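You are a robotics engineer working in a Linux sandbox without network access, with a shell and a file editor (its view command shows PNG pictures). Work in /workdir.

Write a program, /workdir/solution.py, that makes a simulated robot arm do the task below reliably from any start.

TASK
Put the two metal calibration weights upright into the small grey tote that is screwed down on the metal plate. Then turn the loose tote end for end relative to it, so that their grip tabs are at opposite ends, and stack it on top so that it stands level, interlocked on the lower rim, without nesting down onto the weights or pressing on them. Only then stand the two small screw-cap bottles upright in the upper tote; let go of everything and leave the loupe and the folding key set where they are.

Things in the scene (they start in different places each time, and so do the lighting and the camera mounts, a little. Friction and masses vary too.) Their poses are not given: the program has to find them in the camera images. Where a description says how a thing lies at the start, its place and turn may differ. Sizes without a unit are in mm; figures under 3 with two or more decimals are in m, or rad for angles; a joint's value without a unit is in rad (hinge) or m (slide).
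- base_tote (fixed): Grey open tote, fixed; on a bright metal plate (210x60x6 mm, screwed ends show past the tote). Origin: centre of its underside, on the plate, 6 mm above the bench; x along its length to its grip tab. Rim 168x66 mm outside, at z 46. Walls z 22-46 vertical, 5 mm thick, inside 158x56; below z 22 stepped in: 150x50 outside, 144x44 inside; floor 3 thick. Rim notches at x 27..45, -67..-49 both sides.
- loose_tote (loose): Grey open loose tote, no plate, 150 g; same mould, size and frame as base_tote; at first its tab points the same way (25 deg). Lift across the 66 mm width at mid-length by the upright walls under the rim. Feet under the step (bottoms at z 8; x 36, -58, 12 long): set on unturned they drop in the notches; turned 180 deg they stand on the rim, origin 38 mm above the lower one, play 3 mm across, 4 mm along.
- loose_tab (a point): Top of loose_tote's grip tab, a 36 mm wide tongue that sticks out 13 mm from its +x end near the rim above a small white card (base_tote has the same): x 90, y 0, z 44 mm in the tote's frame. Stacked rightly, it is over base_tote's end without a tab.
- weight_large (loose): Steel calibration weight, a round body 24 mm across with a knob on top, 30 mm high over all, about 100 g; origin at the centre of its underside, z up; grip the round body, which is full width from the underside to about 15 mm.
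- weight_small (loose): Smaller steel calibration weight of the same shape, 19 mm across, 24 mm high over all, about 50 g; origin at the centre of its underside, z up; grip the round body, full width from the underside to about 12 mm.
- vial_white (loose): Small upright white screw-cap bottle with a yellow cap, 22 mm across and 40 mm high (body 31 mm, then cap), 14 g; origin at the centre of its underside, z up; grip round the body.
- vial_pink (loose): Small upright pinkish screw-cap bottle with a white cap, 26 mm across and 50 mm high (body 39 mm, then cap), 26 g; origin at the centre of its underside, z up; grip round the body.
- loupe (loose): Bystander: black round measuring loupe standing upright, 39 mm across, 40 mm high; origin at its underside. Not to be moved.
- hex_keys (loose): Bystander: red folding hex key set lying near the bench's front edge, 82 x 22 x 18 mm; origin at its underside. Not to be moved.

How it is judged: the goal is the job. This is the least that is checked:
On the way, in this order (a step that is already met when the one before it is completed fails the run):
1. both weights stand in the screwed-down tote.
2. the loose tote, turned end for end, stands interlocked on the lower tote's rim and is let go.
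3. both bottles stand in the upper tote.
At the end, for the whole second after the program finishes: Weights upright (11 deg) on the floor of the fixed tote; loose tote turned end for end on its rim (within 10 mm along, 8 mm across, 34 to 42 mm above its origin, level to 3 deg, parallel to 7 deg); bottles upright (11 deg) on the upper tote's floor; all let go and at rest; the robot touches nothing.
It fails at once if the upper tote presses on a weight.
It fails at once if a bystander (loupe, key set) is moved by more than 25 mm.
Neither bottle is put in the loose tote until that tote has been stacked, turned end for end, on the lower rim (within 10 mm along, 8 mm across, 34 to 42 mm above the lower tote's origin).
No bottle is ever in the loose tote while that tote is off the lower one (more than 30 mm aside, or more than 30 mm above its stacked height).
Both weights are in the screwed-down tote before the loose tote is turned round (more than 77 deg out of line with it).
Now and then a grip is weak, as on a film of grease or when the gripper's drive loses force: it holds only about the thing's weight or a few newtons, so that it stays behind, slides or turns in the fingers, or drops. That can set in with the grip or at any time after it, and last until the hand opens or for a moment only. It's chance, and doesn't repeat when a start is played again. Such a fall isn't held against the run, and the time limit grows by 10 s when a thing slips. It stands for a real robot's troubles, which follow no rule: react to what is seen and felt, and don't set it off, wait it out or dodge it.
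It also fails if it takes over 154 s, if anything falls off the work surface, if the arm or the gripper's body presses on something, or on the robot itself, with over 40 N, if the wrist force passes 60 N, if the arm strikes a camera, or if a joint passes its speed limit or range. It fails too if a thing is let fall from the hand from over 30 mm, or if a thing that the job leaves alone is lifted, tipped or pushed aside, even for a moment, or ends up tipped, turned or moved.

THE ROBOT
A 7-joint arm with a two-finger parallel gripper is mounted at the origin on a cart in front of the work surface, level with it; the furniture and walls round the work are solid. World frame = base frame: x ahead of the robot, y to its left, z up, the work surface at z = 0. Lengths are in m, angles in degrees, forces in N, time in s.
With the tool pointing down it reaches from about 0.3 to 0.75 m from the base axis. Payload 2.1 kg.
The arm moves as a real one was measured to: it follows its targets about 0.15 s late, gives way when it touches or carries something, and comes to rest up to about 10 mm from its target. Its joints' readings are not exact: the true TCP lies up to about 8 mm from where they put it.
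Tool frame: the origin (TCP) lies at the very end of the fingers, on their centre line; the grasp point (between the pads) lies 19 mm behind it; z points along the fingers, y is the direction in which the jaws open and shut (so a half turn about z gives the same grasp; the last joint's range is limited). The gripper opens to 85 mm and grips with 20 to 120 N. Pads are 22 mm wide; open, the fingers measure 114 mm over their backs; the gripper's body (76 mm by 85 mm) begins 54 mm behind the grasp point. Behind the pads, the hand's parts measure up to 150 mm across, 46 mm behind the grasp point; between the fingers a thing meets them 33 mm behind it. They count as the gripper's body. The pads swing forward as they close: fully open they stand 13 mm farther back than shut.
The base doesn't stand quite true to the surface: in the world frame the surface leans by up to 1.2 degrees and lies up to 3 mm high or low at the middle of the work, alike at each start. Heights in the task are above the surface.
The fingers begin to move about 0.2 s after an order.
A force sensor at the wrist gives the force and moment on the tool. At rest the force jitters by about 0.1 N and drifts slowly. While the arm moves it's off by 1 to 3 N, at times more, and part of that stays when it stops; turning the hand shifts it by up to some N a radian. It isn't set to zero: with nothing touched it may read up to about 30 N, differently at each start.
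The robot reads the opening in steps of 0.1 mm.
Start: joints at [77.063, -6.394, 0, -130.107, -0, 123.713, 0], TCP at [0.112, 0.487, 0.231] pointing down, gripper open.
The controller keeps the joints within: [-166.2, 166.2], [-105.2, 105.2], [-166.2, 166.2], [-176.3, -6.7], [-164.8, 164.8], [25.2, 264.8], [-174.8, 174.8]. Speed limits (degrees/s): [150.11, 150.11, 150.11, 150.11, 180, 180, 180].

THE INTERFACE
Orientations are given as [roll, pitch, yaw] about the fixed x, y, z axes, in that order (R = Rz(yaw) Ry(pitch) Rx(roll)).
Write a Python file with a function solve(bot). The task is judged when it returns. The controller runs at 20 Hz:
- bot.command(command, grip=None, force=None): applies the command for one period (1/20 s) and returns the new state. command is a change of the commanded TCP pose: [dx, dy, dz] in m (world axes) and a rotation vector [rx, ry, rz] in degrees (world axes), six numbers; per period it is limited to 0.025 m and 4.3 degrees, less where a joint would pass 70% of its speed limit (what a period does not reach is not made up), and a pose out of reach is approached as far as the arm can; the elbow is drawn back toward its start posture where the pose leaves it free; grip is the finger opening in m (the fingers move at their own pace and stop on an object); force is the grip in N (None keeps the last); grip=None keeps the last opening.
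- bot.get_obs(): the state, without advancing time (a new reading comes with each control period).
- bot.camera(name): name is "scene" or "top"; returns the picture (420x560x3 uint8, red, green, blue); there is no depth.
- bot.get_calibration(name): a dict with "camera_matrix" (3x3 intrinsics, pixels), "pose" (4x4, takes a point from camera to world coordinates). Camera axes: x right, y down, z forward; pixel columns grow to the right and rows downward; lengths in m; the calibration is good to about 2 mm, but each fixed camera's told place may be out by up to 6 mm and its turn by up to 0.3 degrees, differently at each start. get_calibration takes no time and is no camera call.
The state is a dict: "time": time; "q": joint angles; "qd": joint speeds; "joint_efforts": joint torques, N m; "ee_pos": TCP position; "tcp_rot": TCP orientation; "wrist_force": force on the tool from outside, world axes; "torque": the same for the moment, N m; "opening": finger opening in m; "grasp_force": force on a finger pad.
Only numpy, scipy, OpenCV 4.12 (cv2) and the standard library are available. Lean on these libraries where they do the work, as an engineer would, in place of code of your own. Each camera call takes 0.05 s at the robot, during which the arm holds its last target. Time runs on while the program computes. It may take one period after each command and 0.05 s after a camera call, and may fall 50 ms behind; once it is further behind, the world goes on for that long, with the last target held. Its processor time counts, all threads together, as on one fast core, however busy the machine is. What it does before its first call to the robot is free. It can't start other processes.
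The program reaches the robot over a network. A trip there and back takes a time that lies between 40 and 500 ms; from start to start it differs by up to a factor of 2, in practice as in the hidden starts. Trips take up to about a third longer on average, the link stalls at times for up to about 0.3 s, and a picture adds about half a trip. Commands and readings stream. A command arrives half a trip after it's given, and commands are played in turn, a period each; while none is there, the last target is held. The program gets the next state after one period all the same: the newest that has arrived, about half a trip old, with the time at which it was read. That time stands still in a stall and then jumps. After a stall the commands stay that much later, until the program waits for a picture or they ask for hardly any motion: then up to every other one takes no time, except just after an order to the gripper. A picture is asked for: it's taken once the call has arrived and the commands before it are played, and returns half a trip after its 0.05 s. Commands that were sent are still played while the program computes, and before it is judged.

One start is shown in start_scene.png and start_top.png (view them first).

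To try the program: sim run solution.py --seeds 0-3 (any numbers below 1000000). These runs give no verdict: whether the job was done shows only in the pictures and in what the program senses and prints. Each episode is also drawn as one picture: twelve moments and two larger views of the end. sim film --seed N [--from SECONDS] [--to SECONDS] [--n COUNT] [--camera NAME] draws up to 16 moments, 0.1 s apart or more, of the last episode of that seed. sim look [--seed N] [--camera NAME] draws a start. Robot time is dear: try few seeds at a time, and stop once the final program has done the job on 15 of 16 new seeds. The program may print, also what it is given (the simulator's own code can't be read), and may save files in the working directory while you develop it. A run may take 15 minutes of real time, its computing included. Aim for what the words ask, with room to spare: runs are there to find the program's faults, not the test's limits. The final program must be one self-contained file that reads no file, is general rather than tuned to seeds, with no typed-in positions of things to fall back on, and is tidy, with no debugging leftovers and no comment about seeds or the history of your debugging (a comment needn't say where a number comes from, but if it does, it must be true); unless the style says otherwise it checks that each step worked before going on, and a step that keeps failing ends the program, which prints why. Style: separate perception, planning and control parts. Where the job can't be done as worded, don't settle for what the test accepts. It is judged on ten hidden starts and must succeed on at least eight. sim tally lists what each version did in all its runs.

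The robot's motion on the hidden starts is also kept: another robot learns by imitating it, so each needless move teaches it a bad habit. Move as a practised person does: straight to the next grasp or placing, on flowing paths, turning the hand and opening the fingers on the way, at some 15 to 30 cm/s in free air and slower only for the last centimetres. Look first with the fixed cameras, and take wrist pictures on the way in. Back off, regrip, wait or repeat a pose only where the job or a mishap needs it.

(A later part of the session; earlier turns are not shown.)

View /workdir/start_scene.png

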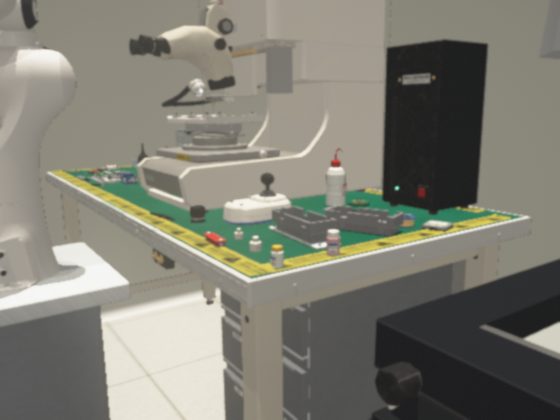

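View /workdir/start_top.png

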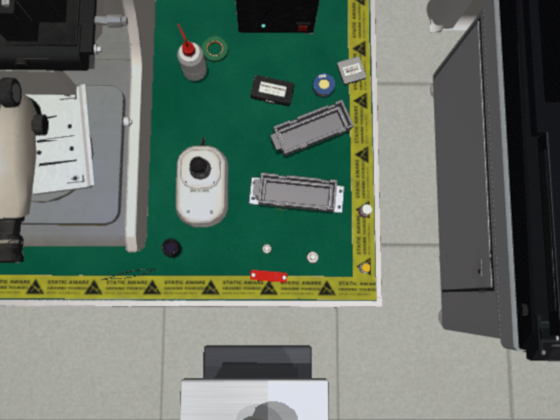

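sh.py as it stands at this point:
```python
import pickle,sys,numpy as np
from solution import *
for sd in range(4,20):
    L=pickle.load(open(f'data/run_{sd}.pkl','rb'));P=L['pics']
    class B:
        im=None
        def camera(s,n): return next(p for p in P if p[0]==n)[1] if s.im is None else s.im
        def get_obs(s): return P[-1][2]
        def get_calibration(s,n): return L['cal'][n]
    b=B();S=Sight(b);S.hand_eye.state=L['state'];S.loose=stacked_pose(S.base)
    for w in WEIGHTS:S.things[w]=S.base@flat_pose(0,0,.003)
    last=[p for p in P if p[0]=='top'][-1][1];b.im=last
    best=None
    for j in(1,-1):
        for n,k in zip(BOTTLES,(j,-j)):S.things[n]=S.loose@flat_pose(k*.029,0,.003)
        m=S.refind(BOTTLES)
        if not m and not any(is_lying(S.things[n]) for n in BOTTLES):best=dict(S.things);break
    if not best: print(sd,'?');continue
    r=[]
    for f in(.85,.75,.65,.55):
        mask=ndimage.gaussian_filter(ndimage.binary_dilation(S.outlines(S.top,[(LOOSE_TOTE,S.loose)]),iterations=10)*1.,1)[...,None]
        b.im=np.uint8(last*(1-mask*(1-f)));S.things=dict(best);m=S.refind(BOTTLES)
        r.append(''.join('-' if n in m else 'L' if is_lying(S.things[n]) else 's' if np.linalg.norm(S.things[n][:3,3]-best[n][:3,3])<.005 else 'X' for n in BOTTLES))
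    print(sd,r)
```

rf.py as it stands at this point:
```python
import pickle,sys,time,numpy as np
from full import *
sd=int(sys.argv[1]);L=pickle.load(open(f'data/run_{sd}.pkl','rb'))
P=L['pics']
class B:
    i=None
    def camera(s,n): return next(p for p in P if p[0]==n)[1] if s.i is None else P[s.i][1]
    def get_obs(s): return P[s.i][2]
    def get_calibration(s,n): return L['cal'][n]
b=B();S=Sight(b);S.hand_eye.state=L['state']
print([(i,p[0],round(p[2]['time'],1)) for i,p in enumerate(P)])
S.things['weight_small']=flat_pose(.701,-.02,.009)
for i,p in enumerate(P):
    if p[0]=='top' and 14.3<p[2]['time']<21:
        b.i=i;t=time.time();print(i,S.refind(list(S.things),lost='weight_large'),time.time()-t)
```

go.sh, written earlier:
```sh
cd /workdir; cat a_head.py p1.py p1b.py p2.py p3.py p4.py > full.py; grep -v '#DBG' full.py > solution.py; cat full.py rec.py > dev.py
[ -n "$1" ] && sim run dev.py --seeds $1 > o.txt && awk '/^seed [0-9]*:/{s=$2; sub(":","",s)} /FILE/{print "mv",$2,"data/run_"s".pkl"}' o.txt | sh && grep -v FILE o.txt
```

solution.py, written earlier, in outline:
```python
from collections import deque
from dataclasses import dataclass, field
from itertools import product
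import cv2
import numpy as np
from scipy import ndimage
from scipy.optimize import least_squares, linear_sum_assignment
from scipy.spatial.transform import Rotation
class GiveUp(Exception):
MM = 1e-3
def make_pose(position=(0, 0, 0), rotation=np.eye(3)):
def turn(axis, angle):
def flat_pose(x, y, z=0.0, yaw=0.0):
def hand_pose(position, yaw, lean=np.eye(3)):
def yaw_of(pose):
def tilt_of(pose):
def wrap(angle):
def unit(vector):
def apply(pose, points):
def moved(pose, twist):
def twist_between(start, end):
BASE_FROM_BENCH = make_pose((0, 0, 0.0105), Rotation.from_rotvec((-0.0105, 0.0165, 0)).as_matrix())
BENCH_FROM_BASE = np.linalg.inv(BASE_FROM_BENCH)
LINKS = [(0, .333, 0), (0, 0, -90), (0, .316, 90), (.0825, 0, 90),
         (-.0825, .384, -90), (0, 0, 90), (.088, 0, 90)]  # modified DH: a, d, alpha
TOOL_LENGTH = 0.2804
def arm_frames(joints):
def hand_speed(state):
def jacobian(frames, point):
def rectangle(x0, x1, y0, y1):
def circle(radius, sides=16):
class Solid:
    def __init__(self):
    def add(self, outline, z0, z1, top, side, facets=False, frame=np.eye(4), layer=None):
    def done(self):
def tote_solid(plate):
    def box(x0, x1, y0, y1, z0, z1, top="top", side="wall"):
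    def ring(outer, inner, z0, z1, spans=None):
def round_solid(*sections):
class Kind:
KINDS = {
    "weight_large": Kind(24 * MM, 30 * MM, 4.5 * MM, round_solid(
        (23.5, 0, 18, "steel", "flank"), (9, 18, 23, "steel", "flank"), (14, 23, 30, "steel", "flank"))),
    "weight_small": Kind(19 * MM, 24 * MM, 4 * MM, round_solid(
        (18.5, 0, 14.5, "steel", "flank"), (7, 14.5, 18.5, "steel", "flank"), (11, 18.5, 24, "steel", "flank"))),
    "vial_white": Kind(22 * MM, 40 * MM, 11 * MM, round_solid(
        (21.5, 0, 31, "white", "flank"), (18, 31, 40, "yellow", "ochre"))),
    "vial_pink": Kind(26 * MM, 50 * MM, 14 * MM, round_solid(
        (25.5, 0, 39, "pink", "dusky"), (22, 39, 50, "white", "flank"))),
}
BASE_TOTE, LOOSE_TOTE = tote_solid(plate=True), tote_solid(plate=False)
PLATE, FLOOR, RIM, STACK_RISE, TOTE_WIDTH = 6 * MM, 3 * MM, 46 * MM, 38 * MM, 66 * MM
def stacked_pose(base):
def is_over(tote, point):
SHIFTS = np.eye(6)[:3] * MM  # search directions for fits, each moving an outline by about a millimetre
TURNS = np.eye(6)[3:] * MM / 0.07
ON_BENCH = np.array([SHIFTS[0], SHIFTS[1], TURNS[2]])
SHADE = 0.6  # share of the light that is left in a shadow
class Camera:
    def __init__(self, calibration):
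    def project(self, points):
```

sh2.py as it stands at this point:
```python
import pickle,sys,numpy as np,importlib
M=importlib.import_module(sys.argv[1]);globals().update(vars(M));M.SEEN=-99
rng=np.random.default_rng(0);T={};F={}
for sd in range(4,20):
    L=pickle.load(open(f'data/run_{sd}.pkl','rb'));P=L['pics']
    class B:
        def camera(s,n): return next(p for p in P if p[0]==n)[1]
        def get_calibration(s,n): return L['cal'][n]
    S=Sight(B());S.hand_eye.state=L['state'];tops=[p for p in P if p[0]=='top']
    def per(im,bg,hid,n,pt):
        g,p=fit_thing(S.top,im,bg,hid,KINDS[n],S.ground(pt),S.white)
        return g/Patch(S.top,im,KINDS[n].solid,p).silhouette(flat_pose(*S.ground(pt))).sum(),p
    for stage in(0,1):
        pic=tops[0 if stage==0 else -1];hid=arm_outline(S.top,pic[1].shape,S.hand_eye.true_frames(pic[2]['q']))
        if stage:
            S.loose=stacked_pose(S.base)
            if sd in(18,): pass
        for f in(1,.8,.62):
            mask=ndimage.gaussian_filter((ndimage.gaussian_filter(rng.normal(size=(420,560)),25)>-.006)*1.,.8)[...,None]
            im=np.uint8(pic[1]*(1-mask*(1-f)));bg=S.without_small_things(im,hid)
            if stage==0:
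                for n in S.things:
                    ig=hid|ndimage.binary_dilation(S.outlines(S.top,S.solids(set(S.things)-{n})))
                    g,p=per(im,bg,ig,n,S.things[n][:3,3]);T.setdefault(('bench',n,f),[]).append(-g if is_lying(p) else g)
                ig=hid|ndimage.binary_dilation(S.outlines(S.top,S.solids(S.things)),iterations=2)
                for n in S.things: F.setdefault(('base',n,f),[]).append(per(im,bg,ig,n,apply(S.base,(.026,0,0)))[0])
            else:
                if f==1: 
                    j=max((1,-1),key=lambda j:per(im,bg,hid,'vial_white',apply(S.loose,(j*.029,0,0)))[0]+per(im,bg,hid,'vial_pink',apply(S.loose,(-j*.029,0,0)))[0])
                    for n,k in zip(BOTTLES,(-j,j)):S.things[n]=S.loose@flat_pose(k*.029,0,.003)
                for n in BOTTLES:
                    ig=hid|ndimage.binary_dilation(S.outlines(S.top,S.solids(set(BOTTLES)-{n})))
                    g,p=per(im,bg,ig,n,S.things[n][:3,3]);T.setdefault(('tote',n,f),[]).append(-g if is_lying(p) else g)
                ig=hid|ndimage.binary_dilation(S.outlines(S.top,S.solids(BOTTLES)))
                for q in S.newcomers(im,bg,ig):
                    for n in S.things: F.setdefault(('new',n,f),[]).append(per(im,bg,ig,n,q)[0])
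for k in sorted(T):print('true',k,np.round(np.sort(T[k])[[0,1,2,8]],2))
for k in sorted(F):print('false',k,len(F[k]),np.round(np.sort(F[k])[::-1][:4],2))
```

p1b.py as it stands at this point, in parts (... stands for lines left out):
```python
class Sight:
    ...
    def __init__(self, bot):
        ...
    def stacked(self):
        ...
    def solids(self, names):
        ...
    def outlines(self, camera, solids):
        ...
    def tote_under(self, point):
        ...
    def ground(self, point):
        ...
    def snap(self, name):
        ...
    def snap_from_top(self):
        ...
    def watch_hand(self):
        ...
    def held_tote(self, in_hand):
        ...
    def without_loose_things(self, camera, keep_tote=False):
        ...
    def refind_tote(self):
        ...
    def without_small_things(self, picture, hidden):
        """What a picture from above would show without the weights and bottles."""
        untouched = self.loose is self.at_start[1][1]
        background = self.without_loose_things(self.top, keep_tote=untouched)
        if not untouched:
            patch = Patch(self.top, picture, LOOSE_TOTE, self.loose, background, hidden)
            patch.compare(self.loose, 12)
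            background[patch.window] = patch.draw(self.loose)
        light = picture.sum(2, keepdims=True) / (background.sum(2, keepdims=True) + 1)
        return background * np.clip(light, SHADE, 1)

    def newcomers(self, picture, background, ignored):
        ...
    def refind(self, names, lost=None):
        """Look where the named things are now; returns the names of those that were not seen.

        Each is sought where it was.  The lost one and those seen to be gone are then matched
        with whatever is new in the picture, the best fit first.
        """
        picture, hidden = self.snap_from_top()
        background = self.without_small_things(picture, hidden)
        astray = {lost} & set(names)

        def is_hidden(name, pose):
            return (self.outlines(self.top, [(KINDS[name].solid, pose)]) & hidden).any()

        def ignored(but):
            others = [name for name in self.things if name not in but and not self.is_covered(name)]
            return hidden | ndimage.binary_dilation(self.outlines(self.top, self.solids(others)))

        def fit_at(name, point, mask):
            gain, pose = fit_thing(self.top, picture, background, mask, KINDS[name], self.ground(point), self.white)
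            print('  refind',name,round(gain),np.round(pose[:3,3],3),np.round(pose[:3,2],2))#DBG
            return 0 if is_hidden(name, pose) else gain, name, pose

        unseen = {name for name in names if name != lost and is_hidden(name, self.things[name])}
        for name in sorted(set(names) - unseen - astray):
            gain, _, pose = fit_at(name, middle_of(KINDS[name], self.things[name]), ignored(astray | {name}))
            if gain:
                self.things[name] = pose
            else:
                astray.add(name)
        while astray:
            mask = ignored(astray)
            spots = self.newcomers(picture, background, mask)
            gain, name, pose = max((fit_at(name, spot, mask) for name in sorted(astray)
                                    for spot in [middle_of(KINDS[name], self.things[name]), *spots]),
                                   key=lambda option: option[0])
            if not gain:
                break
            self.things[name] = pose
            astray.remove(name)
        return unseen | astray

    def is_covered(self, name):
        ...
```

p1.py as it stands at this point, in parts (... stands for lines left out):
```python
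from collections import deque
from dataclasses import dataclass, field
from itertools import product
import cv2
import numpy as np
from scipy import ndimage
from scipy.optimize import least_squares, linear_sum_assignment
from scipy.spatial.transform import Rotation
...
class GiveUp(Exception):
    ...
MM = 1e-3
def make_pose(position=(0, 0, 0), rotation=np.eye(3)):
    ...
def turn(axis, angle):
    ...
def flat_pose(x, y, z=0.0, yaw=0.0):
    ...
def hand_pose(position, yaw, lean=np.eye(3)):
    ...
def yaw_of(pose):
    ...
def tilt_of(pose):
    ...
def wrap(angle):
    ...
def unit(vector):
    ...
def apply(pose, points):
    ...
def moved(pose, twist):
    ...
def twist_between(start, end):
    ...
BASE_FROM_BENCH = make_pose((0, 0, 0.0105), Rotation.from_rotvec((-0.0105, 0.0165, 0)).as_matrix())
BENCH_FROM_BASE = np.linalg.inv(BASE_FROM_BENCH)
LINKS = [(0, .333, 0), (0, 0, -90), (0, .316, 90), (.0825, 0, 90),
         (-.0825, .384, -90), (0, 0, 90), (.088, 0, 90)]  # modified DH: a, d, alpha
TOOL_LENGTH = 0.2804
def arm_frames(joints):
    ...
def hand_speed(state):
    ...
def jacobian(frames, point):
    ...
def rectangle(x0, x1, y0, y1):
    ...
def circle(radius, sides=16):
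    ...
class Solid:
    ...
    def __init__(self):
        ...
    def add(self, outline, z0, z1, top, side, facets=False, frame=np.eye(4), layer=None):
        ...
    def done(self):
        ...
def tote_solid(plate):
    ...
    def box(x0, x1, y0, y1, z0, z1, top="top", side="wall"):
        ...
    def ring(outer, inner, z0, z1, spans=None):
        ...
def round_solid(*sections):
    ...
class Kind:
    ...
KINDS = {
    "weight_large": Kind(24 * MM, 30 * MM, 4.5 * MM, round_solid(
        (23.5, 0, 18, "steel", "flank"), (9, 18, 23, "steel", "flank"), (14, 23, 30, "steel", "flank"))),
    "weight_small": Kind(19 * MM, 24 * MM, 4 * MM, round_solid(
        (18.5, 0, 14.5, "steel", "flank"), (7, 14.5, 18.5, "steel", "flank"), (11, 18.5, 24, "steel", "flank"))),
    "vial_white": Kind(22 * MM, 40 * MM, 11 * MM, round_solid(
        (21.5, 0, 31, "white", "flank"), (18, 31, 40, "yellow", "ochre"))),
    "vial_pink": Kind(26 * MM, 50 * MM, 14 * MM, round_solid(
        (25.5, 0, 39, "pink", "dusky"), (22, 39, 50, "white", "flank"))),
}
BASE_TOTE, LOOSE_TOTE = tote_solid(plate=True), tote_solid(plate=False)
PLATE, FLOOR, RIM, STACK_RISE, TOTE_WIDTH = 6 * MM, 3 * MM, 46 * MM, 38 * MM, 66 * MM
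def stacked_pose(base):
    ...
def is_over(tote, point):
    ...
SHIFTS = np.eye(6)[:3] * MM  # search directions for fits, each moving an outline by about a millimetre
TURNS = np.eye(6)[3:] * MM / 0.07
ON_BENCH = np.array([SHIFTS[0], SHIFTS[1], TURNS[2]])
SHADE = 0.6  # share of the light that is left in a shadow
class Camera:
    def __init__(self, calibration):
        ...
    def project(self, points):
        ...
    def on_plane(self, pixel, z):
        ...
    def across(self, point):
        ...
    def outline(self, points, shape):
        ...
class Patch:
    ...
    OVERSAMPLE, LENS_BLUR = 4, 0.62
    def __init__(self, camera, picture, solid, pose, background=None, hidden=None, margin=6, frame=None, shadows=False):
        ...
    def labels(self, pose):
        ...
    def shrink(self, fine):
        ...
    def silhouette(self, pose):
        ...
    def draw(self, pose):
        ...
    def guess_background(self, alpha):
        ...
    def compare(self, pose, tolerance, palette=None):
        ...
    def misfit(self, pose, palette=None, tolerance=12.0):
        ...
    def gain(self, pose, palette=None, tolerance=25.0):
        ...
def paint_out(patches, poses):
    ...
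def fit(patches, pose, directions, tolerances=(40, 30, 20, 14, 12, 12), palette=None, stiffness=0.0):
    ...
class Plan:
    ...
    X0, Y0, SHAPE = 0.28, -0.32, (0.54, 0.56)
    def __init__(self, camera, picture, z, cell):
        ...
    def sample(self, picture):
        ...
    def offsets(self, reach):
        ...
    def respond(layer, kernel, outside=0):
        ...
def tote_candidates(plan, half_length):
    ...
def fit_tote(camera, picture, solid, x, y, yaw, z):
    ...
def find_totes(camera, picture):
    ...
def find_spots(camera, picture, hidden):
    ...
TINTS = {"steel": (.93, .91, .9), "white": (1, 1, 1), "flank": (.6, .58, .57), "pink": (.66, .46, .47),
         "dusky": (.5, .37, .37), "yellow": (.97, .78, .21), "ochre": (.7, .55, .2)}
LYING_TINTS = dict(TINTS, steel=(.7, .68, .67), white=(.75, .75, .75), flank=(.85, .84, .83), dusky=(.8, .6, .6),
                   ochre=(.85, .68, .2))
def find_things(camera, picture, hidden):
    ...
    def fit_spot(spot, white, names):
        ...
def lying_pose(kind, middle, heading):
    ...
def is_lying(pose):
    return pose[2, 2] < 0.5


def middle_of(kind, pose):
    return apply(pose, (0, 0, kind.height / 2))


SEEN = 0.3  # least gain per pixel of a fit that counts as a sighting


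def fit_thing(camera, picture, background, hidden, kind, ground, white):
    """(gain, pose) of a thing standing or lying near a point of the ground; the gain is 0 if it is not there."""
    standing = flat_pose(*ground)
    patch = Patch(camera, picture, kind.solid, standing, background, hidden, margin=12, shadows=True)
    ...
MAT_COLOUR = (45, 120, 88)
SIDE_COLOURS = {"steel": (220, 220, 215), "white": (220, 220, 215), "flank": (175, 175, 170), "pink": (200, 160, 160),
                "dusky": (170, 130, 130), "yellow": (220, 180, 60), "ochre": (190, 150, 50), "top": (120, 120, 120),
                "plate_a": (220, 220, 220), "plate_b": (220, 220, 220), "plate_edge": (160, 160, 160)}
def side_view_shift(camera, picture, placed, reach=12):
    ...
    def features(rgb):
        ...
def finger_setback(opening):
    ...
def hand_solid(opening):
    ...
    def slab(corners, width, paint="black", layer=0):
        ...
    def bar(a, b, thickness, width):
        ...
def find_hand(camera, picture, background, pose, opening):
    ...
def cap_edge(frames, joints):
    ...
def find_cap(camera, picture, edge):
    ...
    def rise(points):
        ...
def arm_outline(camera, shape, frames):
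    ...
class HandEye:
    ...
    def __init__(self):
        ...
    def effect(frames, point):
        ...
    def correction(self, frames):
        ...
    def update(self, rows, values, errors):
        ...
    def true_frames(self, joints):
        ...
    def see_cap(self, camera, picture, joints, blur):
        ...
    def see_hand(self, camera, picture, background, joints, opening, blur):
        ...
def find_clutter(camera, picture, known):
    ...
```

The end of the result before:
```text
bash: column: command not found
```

```bash
cd /workdir && paste n.txt <(sed 's/.*)//' oo.txt)
```

```text
true ('bench', 'vial_pink', 0.62) [0.79 1.17 1.35 1.82]	 [-1.16 -0.05 -0.03  0.36]
true ('bench', 'vial_pink', 0.8) [1.11 1.71 1.81 2.28]	 [1.05 1.43 1.47 1.81]
true ('bench', 'vial_pink', 1) [1.53 2.33 2.41 2.9 ]	 [1.7  2.3  2.4  2.86]
true ('bench', 'vial_white', 0.62) [0.12 1.04 1.06 1.48]	 [-0.91 -0.45 -0.37  0.08]
true ('bench', 'vial_white', 0.8) [0.74 1.05 1.5  1.95]	 [0.21 0.87 1.05 1.37]
true ('bench', 'vial_white', 1) [1.05 1.26 2.03 2.5 ]	 [1.05 1.23 1.98 2.5 ]
true ('bench', 'weight_large', 0.62) [0.85 0.86 0.92 1.78]	 [-0.24 -0.22 -0.1   0.25]
true ('bench', 'weight_large', 0.8) [1.11 1.16 1.49 2.38]	 [-0.83  0.73  1.04  2.1 ]
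true ('bench', 'weight_large', 1) [1.59 1.72 2.19 2.86]	 [1.6  1.73 2.18 2.84]
true ('bench', 'weight_small', 0.62) [0.88 1.35 1.37 1.93]	 [-0.52 -0.2  -0.12  0.69]
true ('bench', 'weight_small', 0.8) [1.39 2.12 2.15 2.41]	 [0.82 1.44 1.6  2.29]
true ('bench', 'weight_small', 1) [2.09 2.31 2.48 3.  ]	 [2.07 2.29 2.46 2.92]
true ('tote', 'vial_pink', 0.62) [-0.57  0.12  0.49  0.75]	 [-0.59 -0.59 -0.56 -0.41]
true ('tote', 'vial_pink', 0.8) [0.63 0.72 0.79 0.91]	 [0.48 0.55 0.62 0.74]
true ('tote', 'vial_pink', 1) [0.77 0.86 0.9  1.03]	 [1.33 1.34 1.36 1.49]
true ('tote', 'vial_white', 0.62) [-1.11 -0.55  0.28  0.44]	 [-1.37 -1.21 -1.15 -0.8 ]
true ('tote', 'vial_white', 0.8) [0.38 0.48 0.53 0.64]	 [-0.33 -0.2  -0.06  0.35]
true ('tote', 'vial_white', 1) [0.42 0.5  0.56 0.7 ]	 [0.55 0.61 0.64 0.95]
false ('base', 'vial_pink', 0.62) 16 [-0.09 -0.09 -0.1  -0.11]	 16 [1.91 1.66 1.54 0.99]
false ('base', 'vial_pink', 0.8) 16 [-0.09 -0.09 -0.11 -0.12]	 16 [1.28 0.97 0.53 0.51]
false ('base', 'vial_pink', 1) 16 [-0.14 -0.15 -0.15 -0.18]	 16 [-0.22 -0.22 -0.24 -0.25]
false ('base', 'vial_white', 0.62) 16 [-0.32 -0.33 -0.36 -0.37]	 16 [ 0.29  0.22  0.06 -0.25]
false ('base', 'vial_white', 0.8) 16 [-0.31 -0.34 -0.35 -0.37]	 16 [ 0.08 -0.08 -0.41 -0.51]
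false ('base', 'vial_white', 1) 16 [-0.41 -0.43 -0.45 -0.47]	 16 [-0.64 -0.68 -0.71 -0.75]
false ('base', 'weight_large', 0.62) 16 [-0.01 -0.01 -0.01 -0.01]	 16 [ 0.09  0.07 -0.05 -0.09]
false ('base', 'weight_large', 0.8) 16 [-0. -0. -0. -0.]	 16 [ 0.18  0.16 -0.08 -0.12]
false ('base', 'weight_large', 1) 16 [-0. -0. -0. -0.]	 16 [-0.08 -0.09 -0.09 -0.12]
false ('base', 'weight_small', 0.62) 16 [-0.01 -0.01 -0.01 -0.02]	 16 [-0.03 -0.08 -0.13 -0.22]
false ('base', 'weight_small', 0.8) 16 [-0. -0. -0. -0.]	 16 [-0.03 -0.06 -0.11 -0.17]
false ('base', 'weight_small', 1) 16 [-0. -0. -0. -0.]	 16 [-0.11 -0.12 -0.13 -0.17]
false ('new', 'vial_pink', 0.62) 21 [0.91 0.38 0.38 0.35]	 21 [0.62 0.31 0.28 0.25]
false ('new', 'vial_pink', 0.8) 29 [0.32 0.25 0.25 0.23]	 29 [0.47 0.23 0.16 0.15]
false ('new', 'vial_pink', 1) 23 [ 0.22  0.07  0.06 -0.1 ]	 23 [ 0.47 -0.01 -0.2  -0.21]
false ('new', 'vial_white', 0.62) 21 [1.24 0.82 0.66 0.59]	 21 [ 0.15  0.02 -0.03 -0.04]
false ('new', 'vial_white', 0.8) 29 [1.18 0.81 0.64 0.57]	 29 [1.15 0.58 0.5  0.37]
false ('new', 'vial_white', 1) 23 [1.18 0.81 0.57 0.37]	 23 [ 1.15  0.58  0.5  -0.04]
false ('new', 'weight_large', 0.62) 21 [1.23 0.96 0.93 0.79]	 21 [0.5  0.38 0.29 0.27]
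false ('new', 'weight_large', 0.8) 29 [0.71 0.71 0.68 0.51]	 29 [0.4  0.38 0.31 0.25]
false ('new', 'weight_large', 1) 23 [0.71 0.68 0.43 0.13]	 23 [ 0.21  0.02 -0.01 -0.19]
false ('new', 'weight_small', 0.62) 21 [1.6  1.6  1.54 1.19]	 21 [0.97 0.94 0.7  0.7 ]
false ('new', 'weight_small', 0.8) 29 [1.17 0.9  0.85 0.65]	 29 [0.88 0.6  0.49 0.44]
false ('new', 'weight_small', 1) 23 [1.17 0.85 0.57 0.19]	 23 [0.88 0.21 0.05 0.03]
```

```bash
cd /workdir && export OPENBLAS_NUM_THREADS=1; python3 - <<'E'
s=open('sh2.py').read()
s=s.replace("rng=np","V=[]\ndef crop(im,bg,S,p,txt):\n    c=tuple(S.top.project(p[:3,3]+(0,0,.01)));a=np.vstack([cv2.resize(cv2.getRectSubPix(np.uint8(x),(50,50),c),(200,200),interpolation=cv2.INTER_CUBIC) for x in(im,bg)]);cv2.putText(a,txt,(2,14),0,.45,(255,0,0),1);V.append(a)\nrng=np")
s=s.replace("T.setdefault(('tote',n,f),[]).append(-g if is_lying(p) else g)","T.setdefault(('tote',n,f),[]).append(-g if is_lying(p) else g)\n                    if is_lying(p) or g<.3: crop(im,bg,S,p,f'T {sd} {n[5:]} {f} {g:.2f} {is_lying(p)}')")
s=s.replace("for n in S.things: F.setdefault(('new',n,f),[]).append(per(im,bg,ig,n,q)[0])","g,p=per(im,bg,ig,'weight_small',q)\n                    if g>.5: crop(im,bg,S,p,f'F {sd} {f} {g:.2f}')")
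s+="\nwhile len(V)%9:V.append(V[0]*0)\ncv2.imwrite('u.png',np.vstack([np.hstack(V[i:i+9]) for i in range(0,len(V),9)])[...,::-1])\n"
open('sh3.py','w').write(s)
E
python3 sh3.py solution >/dev/null
```

View /workdir/u.png

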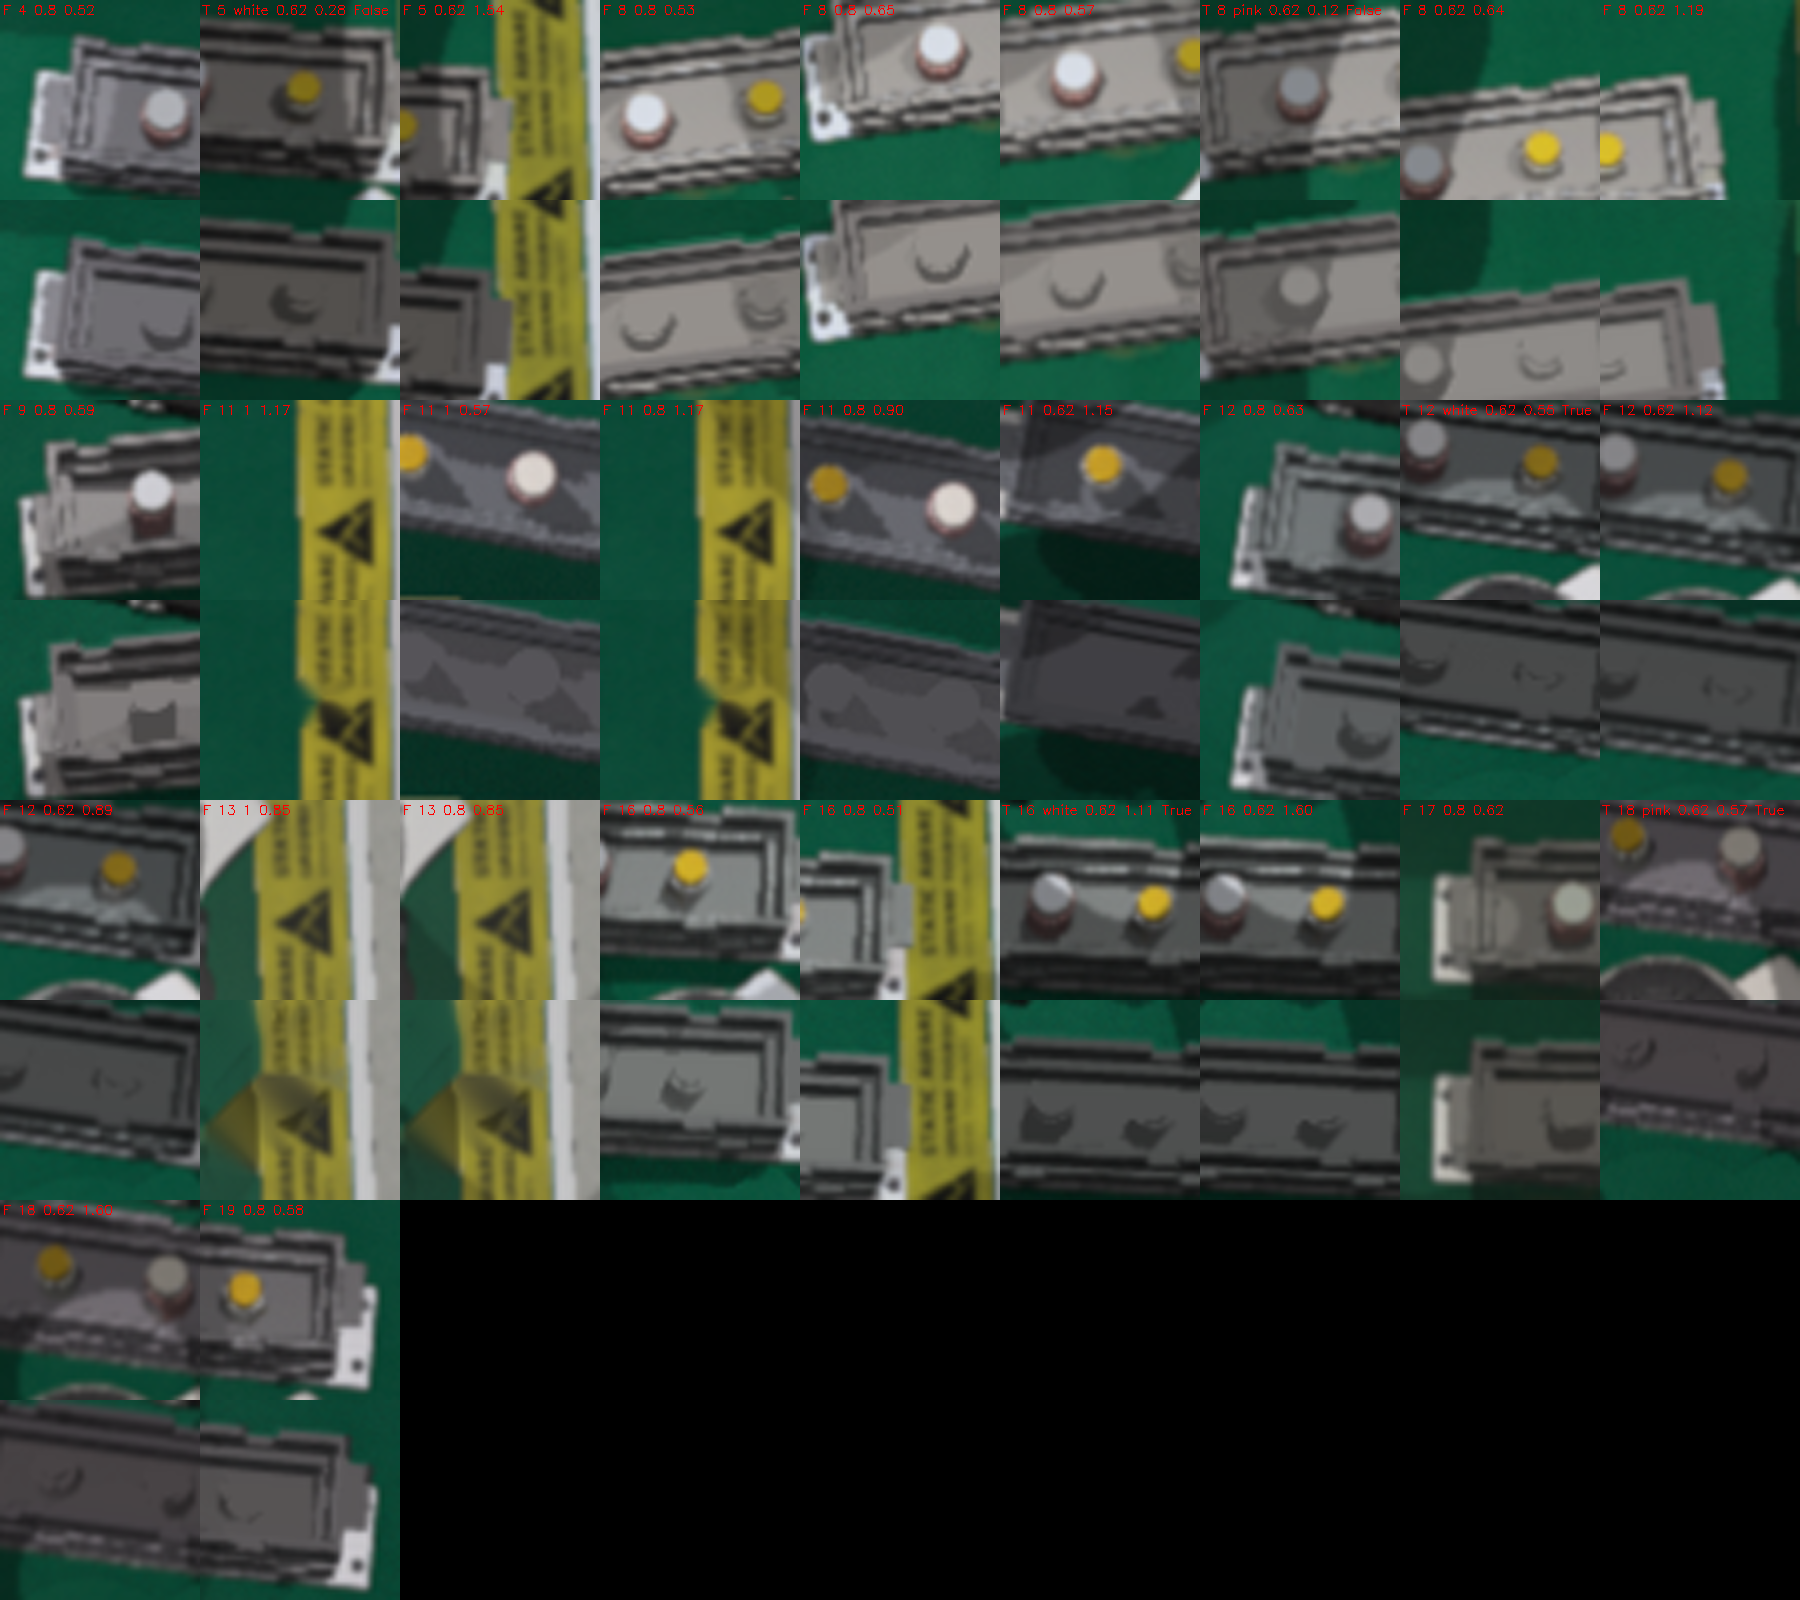

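```bash
cd /workdir && export OPENBLAS_NUM_THREADS=1; python3 - <<'E'
s=open('p1b.py').read()
s=s.replace("""            patch.compare(self.loose, 12)
""","""            first = Patch(self.top, self.top_before, *self.at_start[1])
            patch.compare(self.loose, 12)
            first.compare(self.at_start[1][1], 12)
            patch.colours = np.maximum(patch.colours, first.colours)  # as it looks out of the shadows
""")
open('p1b.py','w').write(s)
s=open('sh2.py').read()
s=s.replace("        return g/Patch","""        pt_=Patch(S.top,im,KINDS[n].solid,p,bg,hid,shadows=True);pt_.compare(p,25,{k:S.white*v for k,v in (LYING_TINTS if is_lying(p) else TINTS).items()})
        w=(pt_.alpha*pt_.visible).ravel();global RES;RES=w@np.log1p(pt_.squared/625)/(w.sum()+1e-6)
        return g/Patch""")
s=s.replace(".append(-g if is_lying(p) else g)",".append(-g if is_lying(p) else g);R.append(RES)")
s=s.replace("for n in S.things: F.setdefault(('new',n,f),[]).append(per(im,bg,ig,n,q)[0])","""for n in S.things:
                        g=per(im,bg,ig,n,q)[0];F.setdefault(('new',n,f),[]).append(g)
                        if g>.3:print('F',sd,n,f,round(g,2),round(RES,2),np.round(q,2))""")
s=s.replace("rng=np","R=[];rng=np")+"\nprint(np.round(np.percentile(R,[50,90,97,99,100]),2))"
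open('sh2.py','w').write(s)
E
bash go.sh; python3 sh2.py solution
```

```text
F 5 vial_white 1 0.35 0.34 [ 0.41 -0.22  0.02]
F 5 vial_white 0.62 0.35 0.34 [ 0.41 -0.22  0.02]
F 11 weight_large 1 0.68 0.92 [ 0.53 -0.22  0.02]
F 11 weight_small 1 1.17 1.07 [ 0.53 -0.22  0.02]
F 11 vial_white 1 1.18 0.48 [ 0.53 -0.22  0.02]
F 11 vial_white 1 0.57 0.36 [ 0.4  -0.22  0.02]
F 11 weight_large 1 0.42 0.05 [ 0.42 -0.06  0.07]
F 11 weight_small 1 0.57 0.06 [ 0.42 -0.06  0.07]
F 11 vial_white 1 0.37 0.09 [ 0.42 -0.06  0.07]
F 11 weight_large 0.8 0.68 0.92 [ 0.53 -0.22  0.02]
F 11 weight_small 0.8 1.17 1.07 [ 0.53 -0.22  0.02]
F 11 vial_white 0.8 1.18 0.48 [ 0.53 -0.22  0.02]
F 11 vial_white 0.8 0.57 0.36 [ 0.4  -0.22  0.02]
F 11 weight_large 0.8 0.66 0.05 [ 0.42 -0.06  0.07]
F 11 weight_small 0.8 0.86 0.08 [ 0.42 -0.06  0.07]
F 11 vial_white 0.8 0.62 0.11 [ 0.42 -0.06  0.07]
F 11 vial_white 0.62 0.32 0.36 [ 0.4  -0.22  0.02]
F 11 weight_large 0.62 0.34 0.6 [ 0.44 -0.01  0.07]
F 11 weight_small 0.62 0.49 0.71 [ 0.44 -0.01  0.07]
F 11 vial_white 0.62 0.49 0.18 [ 0.44 -0.01  0.07]
F 13 weight_small 1 0.85 0.91 [ 0.54 -0.23  0.02]
F 13 weight_large 1 0.71 0.69 [ 0.54 -0.23  0.02]
F 13 vial_white 1 0.81 0.52 [ 0.54 -0.23  0.02]
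F 13 weight_small 0.8 0.85 0.91 [ 0.54 -0.23  0.02]
F 13 weight_large 0.8 0.71 0.69 [ 0.54 -0.23  0.02]
F 13 vial_white 0.8 0.81 0.52 [ 0.54 -0.23  0.02]
true ('bench', 'vial_pink', 0.62) [0.79 1.17 1.35 1.82]
true ('bench', 'vial_pink', 0.8) [1.11 1.71 1.81 2.28]
true ('bench', 'vial_pink', 1) [1.53 2.33 2.41 2.9 ]
true ('bench', 'vial_white', 0.62) [0.12 1.04 1.06 1.48]
true ('bench', 'vial_white', 0.8) [0.74 1.05 1.5  1.95]
true ('bench', 'vial_white', 1) [1.05 1.26 2.03 2.5 ]
true ('bench', 'weight_large', 0.62) [0.85 0.86 0.92 1.78]
true ('bench', 'weight_large', 0.8) [1.11 1.16 1.49 2.38]
true ('bench', 'weight_large', 1) [1.59 1.72 2.19 2.86]
true ('bench', 'weight_small', 0.62) [0.88 1.35 1.37 1.93]
true ('bench', 'weight_small', 0.8) [1.39 2.12 2.15 2.41]
true ('bench', 'weight_small', 1) [2.09 2.31 2.48 3.  ]
true ('tote', 'vial_pink', 0.62) [0.02 0.13 0.13 0.36]
true ('tote', 'vial_pink', 0.8) [0.28 0.29 0.35 0.53]
true ('tote', 'vial_pink', 1) [0.6  0.67 0.77 0.92]
true ('tote', 'vial_white', 0.62) [0.34 0.46 0.47 0.61]
true ('tote', 'vial_white', 0.8) [0.48 0.55 0.55 0.59]
true ('tote', 'vial_white', 1) [0.44 0.55 0.57 0.65]
false ('base', 'vial_pink', 0.62) 16 [-0.09 -0.09 -0.1  -0.11]
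false ('base', 'vial_pink', 0.8) 16 [-0.09 -0.09 -0.11 -0.12]
false ('base', 'vial_pink', 1) 16 [-0.14 -0.15 -0.15 -0.18]
false ('base', 'vial_white', 0.62) 16 [-0.32 -0.33 -0.36 -0.37]
false ('base', 'vial_white', 0.8) 16 [-0.31 -0.34 -0.35 -0.37]
false ('base', 'vial_white', 1) 16 [-0.41 -0.43 -0.45 -0.47]
false ('base', 'weight_large', 0.62) 16 [-0.01 -0.01 -0.01 -0.01]
false ('base', 'weight_large', 0.8) 16 [-0. -0. -0. -0.]
false ('base', 'weight_large', 1) 16 [-0. -0. -0. -0.]
false ('base', 'weight_small', 0.62) 16 [-0.01 -0.01 -0.01 -0.02]
false ('base', 'weight_small', 0.8) 16 [-0. -0. -0. -0.]
false ('base', 'weight_small', 1) 16 [-0. -0. -0. -0.]
false ('new', 'vial_pink', 0.62) 4 [ 0.23 -0.1  -0.41 -0.94]
false ('new', 'vial_pink', 0.8) 7 [ 0.26  0.22  0.06 -0.17]
false ('new', 'vial_pink', 1) 17 [ 0.22  0.06  0.06 -0.1 ]
false ('new', 'vial_white', 0.62) 4 [ 0.49  0.35  0.32 -0.75]
false ('new', 'vial_white', 0.8) 7 [1.18 0.81 0.62 0.57]
false ('new', 'vial_white', 1) 17 [1.18 0.81 0.57 0.37]
false ('new', 'weight_large', 0.62) 4 [ 0.34 -0.12 -0.3  -0.41]
false ('new', 'weight_large', 0.8) 7 [0.71 0.68 0.66 0.13]
false ('new', 'weight_large', 1) 17 [0.71 0.68 0.42 0.13]
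false ('new', 'weight_small', 0.62) 4 [ 0.49 -0.01 -0.08 -0.2 ]
false ('new', 'weight_small', 0.8) 7 [1.17 0.86 0.85 0.19]
false ('new', 'weight_small', 1) 17 [1.17 0.85 0.57 0.19]
[0.2  0.36 0.47 0.55 0.88]
```

```bash
cd /workdir && export OPENBLAS_NUM_THREADS=1; python3 - <<'E'
s=open('p1b.py').read()
s=s.replace("""        light = picture.sum(2, keepdims=True) / (background.sum(2, keepdims=True) + 1)
        return background * np.clip(light, SHADE, 1)
""","""        light = np.clip(picture.sum(2) / (background.sum(2) + 1), SHADE, 1)
        return background * cv2.medianBlur(np.uint8(255 * light), 25)[..., None].astype(float) / 255
""")
open('p1b.py','w').write(s)
E
bash go.sh; python3 sh2.py solution | grep -v -e "'base'"
```

```text
F 4 vial_pink 0.62 0.56 0.57 [ 0.3  -0.17  0.02]
F 4 weight_large 0.62 0.82 0.58 [ 0.3  -0.17  0.02]
F 4 weight_small 0.62 1.52 0.42 [ 0.3  -0.17  0.02]
F 4 vial_white 0.62 1.02 0.55 [ 0.3  -0.17  0.02]
F 5 vial_white 1 0.42 0.34 [ 0.41 -0.22  0.02]
F 5 weight_large 0.8 0.48 0.21 [0.6  0.09 0.02]
F 5 weight_small 0.8 0.83 0.09 [0.6  0.09 0.02]
F 5 weight_small 0.8 0.36 0.19 [0.64 0.08 0.02]
F 5 vial_white 0.8 0.34 0.24 [ 0.41 -0.22  0.02]
F 5 vial_white 0.62 0.42 0.35 [ 0.41 -0.22  0.02]
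F 6 weight_small 0.62 0.52 0.08 [0.55 0.13 0.02]
F 7 weight_small 0.62 0.45 0.08 [ 0.34 -0.28  0.02]
F 8 vial_white 1 0.41 0.68 [ 0.66 -0.22  0.02]
F 8 weight_small 1 0.36 0.78 [ 0.6  -0.01  0.02]
F 8 weight_small 1 0.34 0.73 [ 0.6  -0.09  0.02]
F 8 vial_white 0.8 0.34 0.5 [ 0.66 -0.22  0.02]
F 8 weight_large 0.8 0.39 0.07 [ 0.54 -0.    0.07]
F 8 weight_small 0.8 0.58 0.07 [ 0.54 -0.    0.07]
F 8 vial_white 0.8 0.37 0.13 [ 0.54 -0.    0.07]
F 8 weight_small 0.62 0.34 0.73 [ 0.6  -0.09  0.02]
F 9 weight_small 0.8 0.54 0.12 [ 0.71 -0.06  0.07]
F 9 weight_large 0.8 0.31 0.1 [0.51 0.13 0.02]
F 9 weight_small 0.8 0.41 0.13 [0.51 0.13 0.02]
F 9 weight_large 0.8 0.48 0.27 [ 0.31 -0.13  0.02]
F 9 weight_small 0.8 0.66 0.31 [ 0.31 -0.13  0.02]
F 9 vial_white 0.8 0.47 0.36 [ 0.31 -0.13  0.02]
F 9 weight_large 0.62 0.62 0.36 [0.57 0.11 0.02]
F 9 weight_small 0.62 0.97 0.35 [0.57 0.11 0.02]
F 9 weight_large 0.62 0.8 0.08 [ 0.4  -0.29  0.02]
F 9 weight_small 0.62 1.13 0.08 [ 0.4  -0.29  0.02]
F 9 weight_large 0.62 0.38 0.05 [ 0.36 -0.3   0.02]
F 9 weight_small 0.62 0.55 0.05 [ 0.36 -0.3   0.02]
F 10 weight_large 1 0.31 0.4 [ 0.61 -0.07  0.02]
F 10 weight_small 1 0.4 0.42 [ 0.61 -0.07  0.02]
F 10 weight_large 0.8 0.36 0.07 [ 0.65 -0.29  0.02]
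F 10 weight_small 0.8 0.55 0.07 [ 0.65 -0.29  0.02]
F 10 weight_large 0.62 0.49 0.04 [0.29 0.08 0.02]
F 10 weight_small 0.62 0.68 0.04 [0.29 0.08 0.02]
F 11 weight_large 1 0.68 0.92 [ 0.53 -0.22  0.02]
F 11 weight_small 1 1.17 1.08 [ 0.53 -0.22  0.02]
F 11 vial_white 1 1.18 0.48 [ 0.53 -0.22  0.02]
F 11 vial_white 1 0.57 0.37 [ 0.4  -0.22  0.02]
F 11 vial_pink 1 0.59 0.24 [ 0.42 -0.12  0.07]
F 11 weight_large 1 0.38 0.09 [ 0.42 -0.12  0.07]
F 11 weight_small 1 0.62 0.06 [ 0.42 -0.12  0.07]
F 11 weight_large 0.8 0.68 0.92 [ 0.53 -0.22  0.02]
F 11 weight_small 0.8 1.17 1.08 [ 0.53 -0.22  0.02]
F 11 vial_white 0.8 1.18 0.48 [ 0.53 -0.22  0.02]
F 11 vial_white 0.8 0.57 0.37 [ 0.4  -0.22  0.02]
F 11 weight_large 0.8 0.51 0.1 [ 0.42 -0.12  0.07]
F 11 weight_small 0.8 0.82 0.07 [ 0.42 -0.12  0.07]
F 11 weight_large 0.62 1.06 0.08 [ 0.48 -0.31  0.02]
F 11 weight_small 0.62 1.49 0.09 [ 0.48 -0.31  0.02]
F 11 vial_white 0.62 0.53 0.39 [ 0.48 -0.31  0.02]
F 11 weight_large 0.62 0.4 0.56 [ 0.53 -0.22  0.02]
F 11 weight_small 0.62 0.81 0.6 [ 0.53 -0.22  0.02]
F 11 vial_white 0.62 0.78 0.23 [ 0.53 -0.22  0.02]
F 11 vial_white 0.62 0.51 0.36 [ 0.4  -0.22  0.02]
F 12 weight_small 0.62 0.83 0.57 [ 0.31 -0.18  0.02]
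F 12 weight_large 0.62 0.3 0.26 [ 0.67 -0.08  0.07]
F 12 weight_small 0.62 0.54 0.22 [ 0.67 -0.08  0.07]
F 12 weight_small 0.62 0.41 0.19 [ 0.66 -0.12  0.07]
F 13 vial_pink 1 0.71 0.85 [ 0.54 -0.23  0.02]
F 13 weight_small 1 0.96 0.96 [ 0.54 -0.23  0.02]
F 13 weight_large 1 0.81 0.75 [ 0.54 -0.23  0.02]
F 13 vial_white 1 0.94 0.84 [ 0.54 -0.23  0.02]
F 13 vial_pink 0.8 0.67 0.81 [ 0.54 -0.23  0.02]
F 13 weight_small 0.8 0.97 0.92 [ 0.54 -0.23  0.02]
F 13 weight_large 0.8 0.81 0.71 [ 0.54 -0.23  0.02]
F 13 vial_white 0.8 0.93 0.83 [ 0.54 -0.23  0.02]
F 13 vial_pink 0.62 0.45 0.78 [0.54 0.12 0.02]
F 13 weight_small 0.62 2.38 0.19 [0.54 0.12 0.02]
F 13 weight_large 0.62 1.76 0.14 [0.54 0.12 0.02]
F 13 vial_white 0.62 1.02 0.47 [0.54 0.12 0.02]
F 13 weight_small 0.62 0.55 0.49 [0.32 0.14 0.02]
F 13 vial_pink 0.62 0.44 0.24 [ 0.54 -0.23  0.02]
F 13 weight_small 0.62 0.42 0.66 [ 0.54 -0.23  0.02]
F 13 vial_white 0.62 0.5 0.32 [ 0.54 -0.23  0.02]
F 14 weight_small 0.62 0.83 0.62 [ 0.32 -0.15  0.02]
F 14 weight_small 0.62 0.79 0.11 [0.59 0.17 0.02]
F 14 weight_large 0.62 0.43 0.21 [0.59 0.17 0.02]
F 15 weight_small 0.62 0.37 0.55 [0.54 0.18 0.02]
F 16 weight_large 0.8 0.44 0.06 [ 0.68 -0.12  0.07]
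F 16 weight_small 0.8 0.56 0.08 [ 0.68 -0.12  0.07]
F 16 vial_white 0.8 0.45 0.03 [ 0.68 -0.12  0.07]
F 16 vial_pink 0.62 0.43 0.68 [ 0.68 -0.12  0.07]
F 16 weight_large 0.62 0.6 0.33 [ 0.68 -0.12  0.07]
F 16 weight_small 0.62 1.28 0.11 [ 0.68 -0.12  0.07]
F 16 vial_white 0.62 0.51 0.51 [ 0.68 -0.12  0.07]
F 16 weight_large 0.62 0.56 0.05 [ 0.47 -0.31  0.02]
F 16 weight_small 0.62 0.83 0.06 [ 0.47 -0.31  0.02]
F 18 weight_small 0.62 0.42 0.3 [ 0.47 -0.27  0.02]
F 19 vial_white 0.8 0.32 0.59 [ 0.6  -0.21  0.02]
F 19 weight_large 0.62 0.32 0.06 [0.67 0.01 0.07]
F 19 weight_small 0.62 0.51 0.05 [0.67 0.01 0.07]
true ('bench', 'vial_pink', 0.62) [1.16 1.52 1.8  2.16]
true ('bench', 'vial_pink', 0.8) [1.44 2.   2.05 2.47]
true ('bench', 'vial_pink', 1) [1.7  2.35 2.42 2.91]
true ('bench', 'vial_white', 0.62) [0.71 1.11 1.38 1.78]
true ('bench', 'vial_white', 0.8) [1.07 1.1  1.72 2.25]
true ('bench', 'vial_white', 1) [1.07 1.27 2.04 2.51]
true ('bench', 'weight_large', 0.62) [1.   1.12 1.18 2.31]
true ('bench', 'weight_large', 0.8) [1.38 1.47 1.87 2.64]
true ('bench', 'weight_large', 1) [1.61 1.74 2.19 2.86]
true ('bench', 'weight_small', 0.62) [1.58 1.95 1.98 2.2 ]
true ('bench', 'weight_small', 0.8) [1.77 2.31 2.47 2.68]
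true ('bench', 'weight_small', 1) [2.1  2.31 2.49 3.01]
true ('tote', 'vial_pink', 0.62) [0.61 0.82 0.84 0.99]
true ('tote', 'vial_pink', 0.8) [1.07 1.08 1.08 1.22]
true ('tote', 'vial_pink', 1) [1.3  1.31 1.33 1.47]
true ('tote', 'vial_white', 0.62) [-0.82  0.52  0.52  0.68]
true ('tote', 'vial_white', 0.8) [0.7  0.73 0.73 0.91]
true ('tote', 'vial_white', 1) [0.84 0.85 0.88 1.01]
false ('new', 'vial_pink', 0.62) 35 [0.56 0.45 0.44 0.43]
false ('new', 'vial_pink', 0.8) 24 [0.67 0.25 0.22 0.16]
false ('new', 'vial_pink', 1) 22 [ 0.71  0.59  0.07 -0.  ]
false ('new', 'vial_white', 0.62) 35 [1.02 1.02 0.78 0.53]
false ('new', 'vial_white', 0.8) 24 [1.18 0.93 0.57 0.47]
false ('new', 'vial_white', 1) 22 [1.18 0.94 0.57 0.42]
false ('new', 'weight_large', 0.62) 35 [1.76 1.06 0.82 0.8 ]
false ('new', 'weight_large', 0.8) 24 [0.81 0.68 0.51 0.48]
false ('new', 'weight_large', 1) 22 [0.81 0.68 0.38 0.31]
false ('new', 'weight_small', 0.62) 35 [2.38 1.52 1.49 1.28]
false ('new', 'weight_small', 0.8) 24 [1.17 0.97 0.83 0.82]
false ('new', 'weight_small', 1) 22 [1.17 0.96 0.62 0.4 ]
[0.19 0.37 0.57 0.61 0.78]
```

```bash
cd /workdir && export OPENBLAS_NUM_THREADS=1; python3 - <<'E'
s=open('p1b.py').read()
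s=s.replace("""        light = np.clip(picture.sum(2) / (background.sum(2) + 1), SHADE, 1)
        return background * cv2.medianBlur(np.uint8(255 * light), 25)[..., None].astype(float) / 255
""","""        return background
""")
s=s.replace("would show without the weights and bottles.","would show without the weights, the bottles and the arm's shadow.")
s=s.replace("""        astray = {lost} & set(names)
""","""        shaded = with_shadows(background, picture)
        astray = {lost} & set(names)
""")
s=s.replace("fit_thing(self.top, picture, background, mask,","fit_thing(self.top, picture, shaded, mask,")
open('p1b.py','w').write(s)
s=open('p1.py').read()
s=s.replace("""SEEN = 0.3 ""","""def with_shadows(background, picture):
    \"\"\"A background darkened where the picture has shadows that are wider than the small things.\"\"\"
    light = np.clip(picture.sum(2) / (background.sum(2) + 1), SHADE, 1)
    return background * (cv2.medianBlur(np.uint8(255 * light), 25)[..., None] / 255)


SEEN = 0.35 """)
open('p1.py','w').write(s)
E
bash go.sh; python3 sh.py; python3 rf.py 18 >/dev/null; sim film --seed 108 --from 27.4 --to 30.4 --n 12 --camera scene
```

```text
4 ['ss', 'ss', 'ss', 'ss']
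5 ['ss', 'ss', 'ss', 'ss']
6 ['ss', 'ss', 'ss', 'ss']
7 ['ss', 'ss', 'ss', 'ss']
8 ['ss', 'ss', 'ss', 'ss']
9 ['ss', 'ss', 'ss', 'ss']
10 ['ss', 'ss', 'ss', 'ss']
11 ['ss', 'ss', 'ss', 'ss']
12 ['ss', 'ss', 'ss', 'ss']
13 ['ss', 'ss', 'ss', 'ss']
14 ['ss', 'ss', 'ss', 'ss']
15 ['ss', 'ss', 'ss', 'ss']
16 ['ss', 'ss', 'ss', 'ss']
17 ['ss', 'ss', 'ss', 'ss']
18 ['ss', 'ss', 'ss', 'ss']
19 ['ss', 'ss', 'ss', 's-']
picture: /workdir/pics/part_3_108.png
```

View /workdir/pics/part_3_108.png

```bash
cd /workdir && export OPENBLAS_NUM_THREADS=1; cat > rf2.py <<'E'
import pickle,numpy as np
from solution import *
for sd,t0,t1,lost in((17,28,30,'vial_pink'),(19,8,10,'weight_small'),(19,24,30,'weight_small'),(16,9,13,'weight_large'),(18,15,17,'weight_large')):
    L=pickle.load(open(f'data/run_{sd}.pkl','rb'));P=L['pics']
    class B:
        i=None
        def camera(s,n): return next(p for p in P if p[0]==n)[1] if s.i is None else P[s.i][1]
        def get_obs(s): return P[s.i][2]
        def get_calibration(s,n): return L['cal'][n]
    b=B();S=Sight(b);S.hand_eye.state=L['state']
    if sd==17:
        S.loose=stacked_pose(S.base)
        for w in WEIGHTS:S.things[w]=S.base@flat_pose(0,0,.003)
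    if sd==18:S.things['weight_small']=flat_pose(.701,-.02,.009)
    for i,p in enumerate(P):
        if p[0]=='top' and t0<p[2]['time']<t1:
            b.i=i;m=S.refind([n for n in S.things if not S.is_covered(n)],lost=lost);print(sd,m,np.round(S.things[lost][:3,3],3),np.round(S.things[lost][:3,2],2))
E
python3 rf2.py; awk 'length>120' solution.py
```

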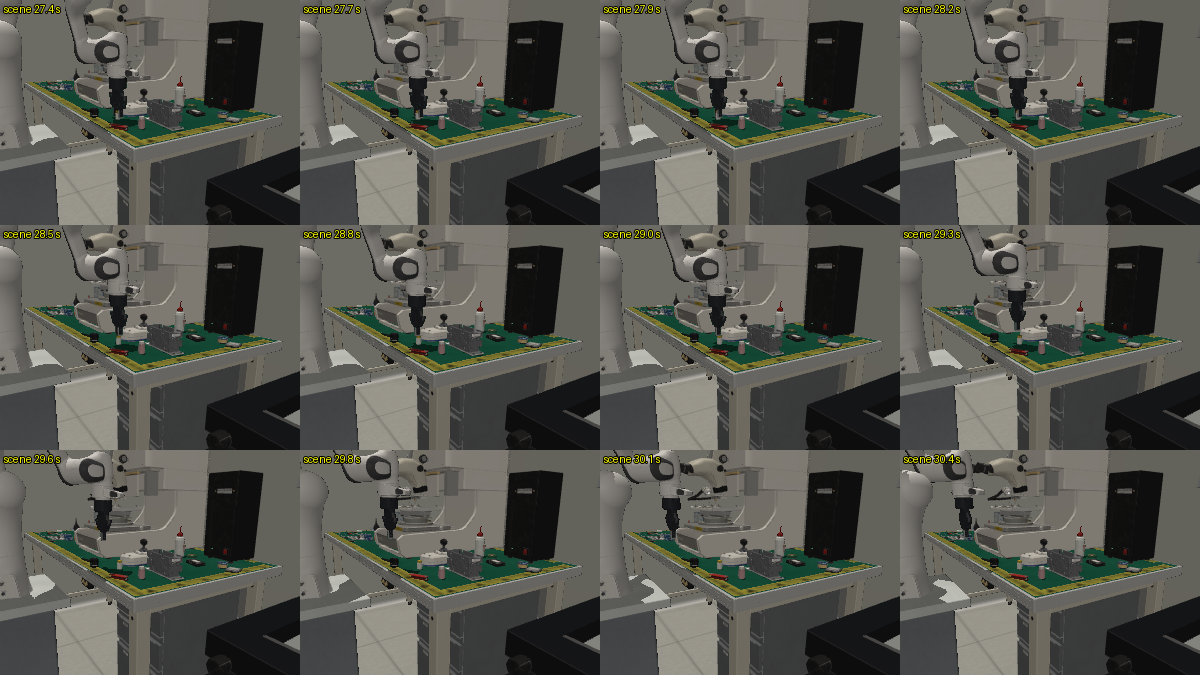

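```text
17 set() [0.51  0.052 0.013] [ 1.   -0.08  0.  ]
19 set() [0.566 0.054 0.01 ] [-0.98 -0.22  0.  ]
19 set() [ 0.524 -0.005  0.   ] [0. 0. 1.]
16 set() [ 0.688 -0.129  0.009] [0. 0. 1.]
18 {'vial_pink'} [ 0.587 -0.057  0.   ] [0. 0. 1.]
```

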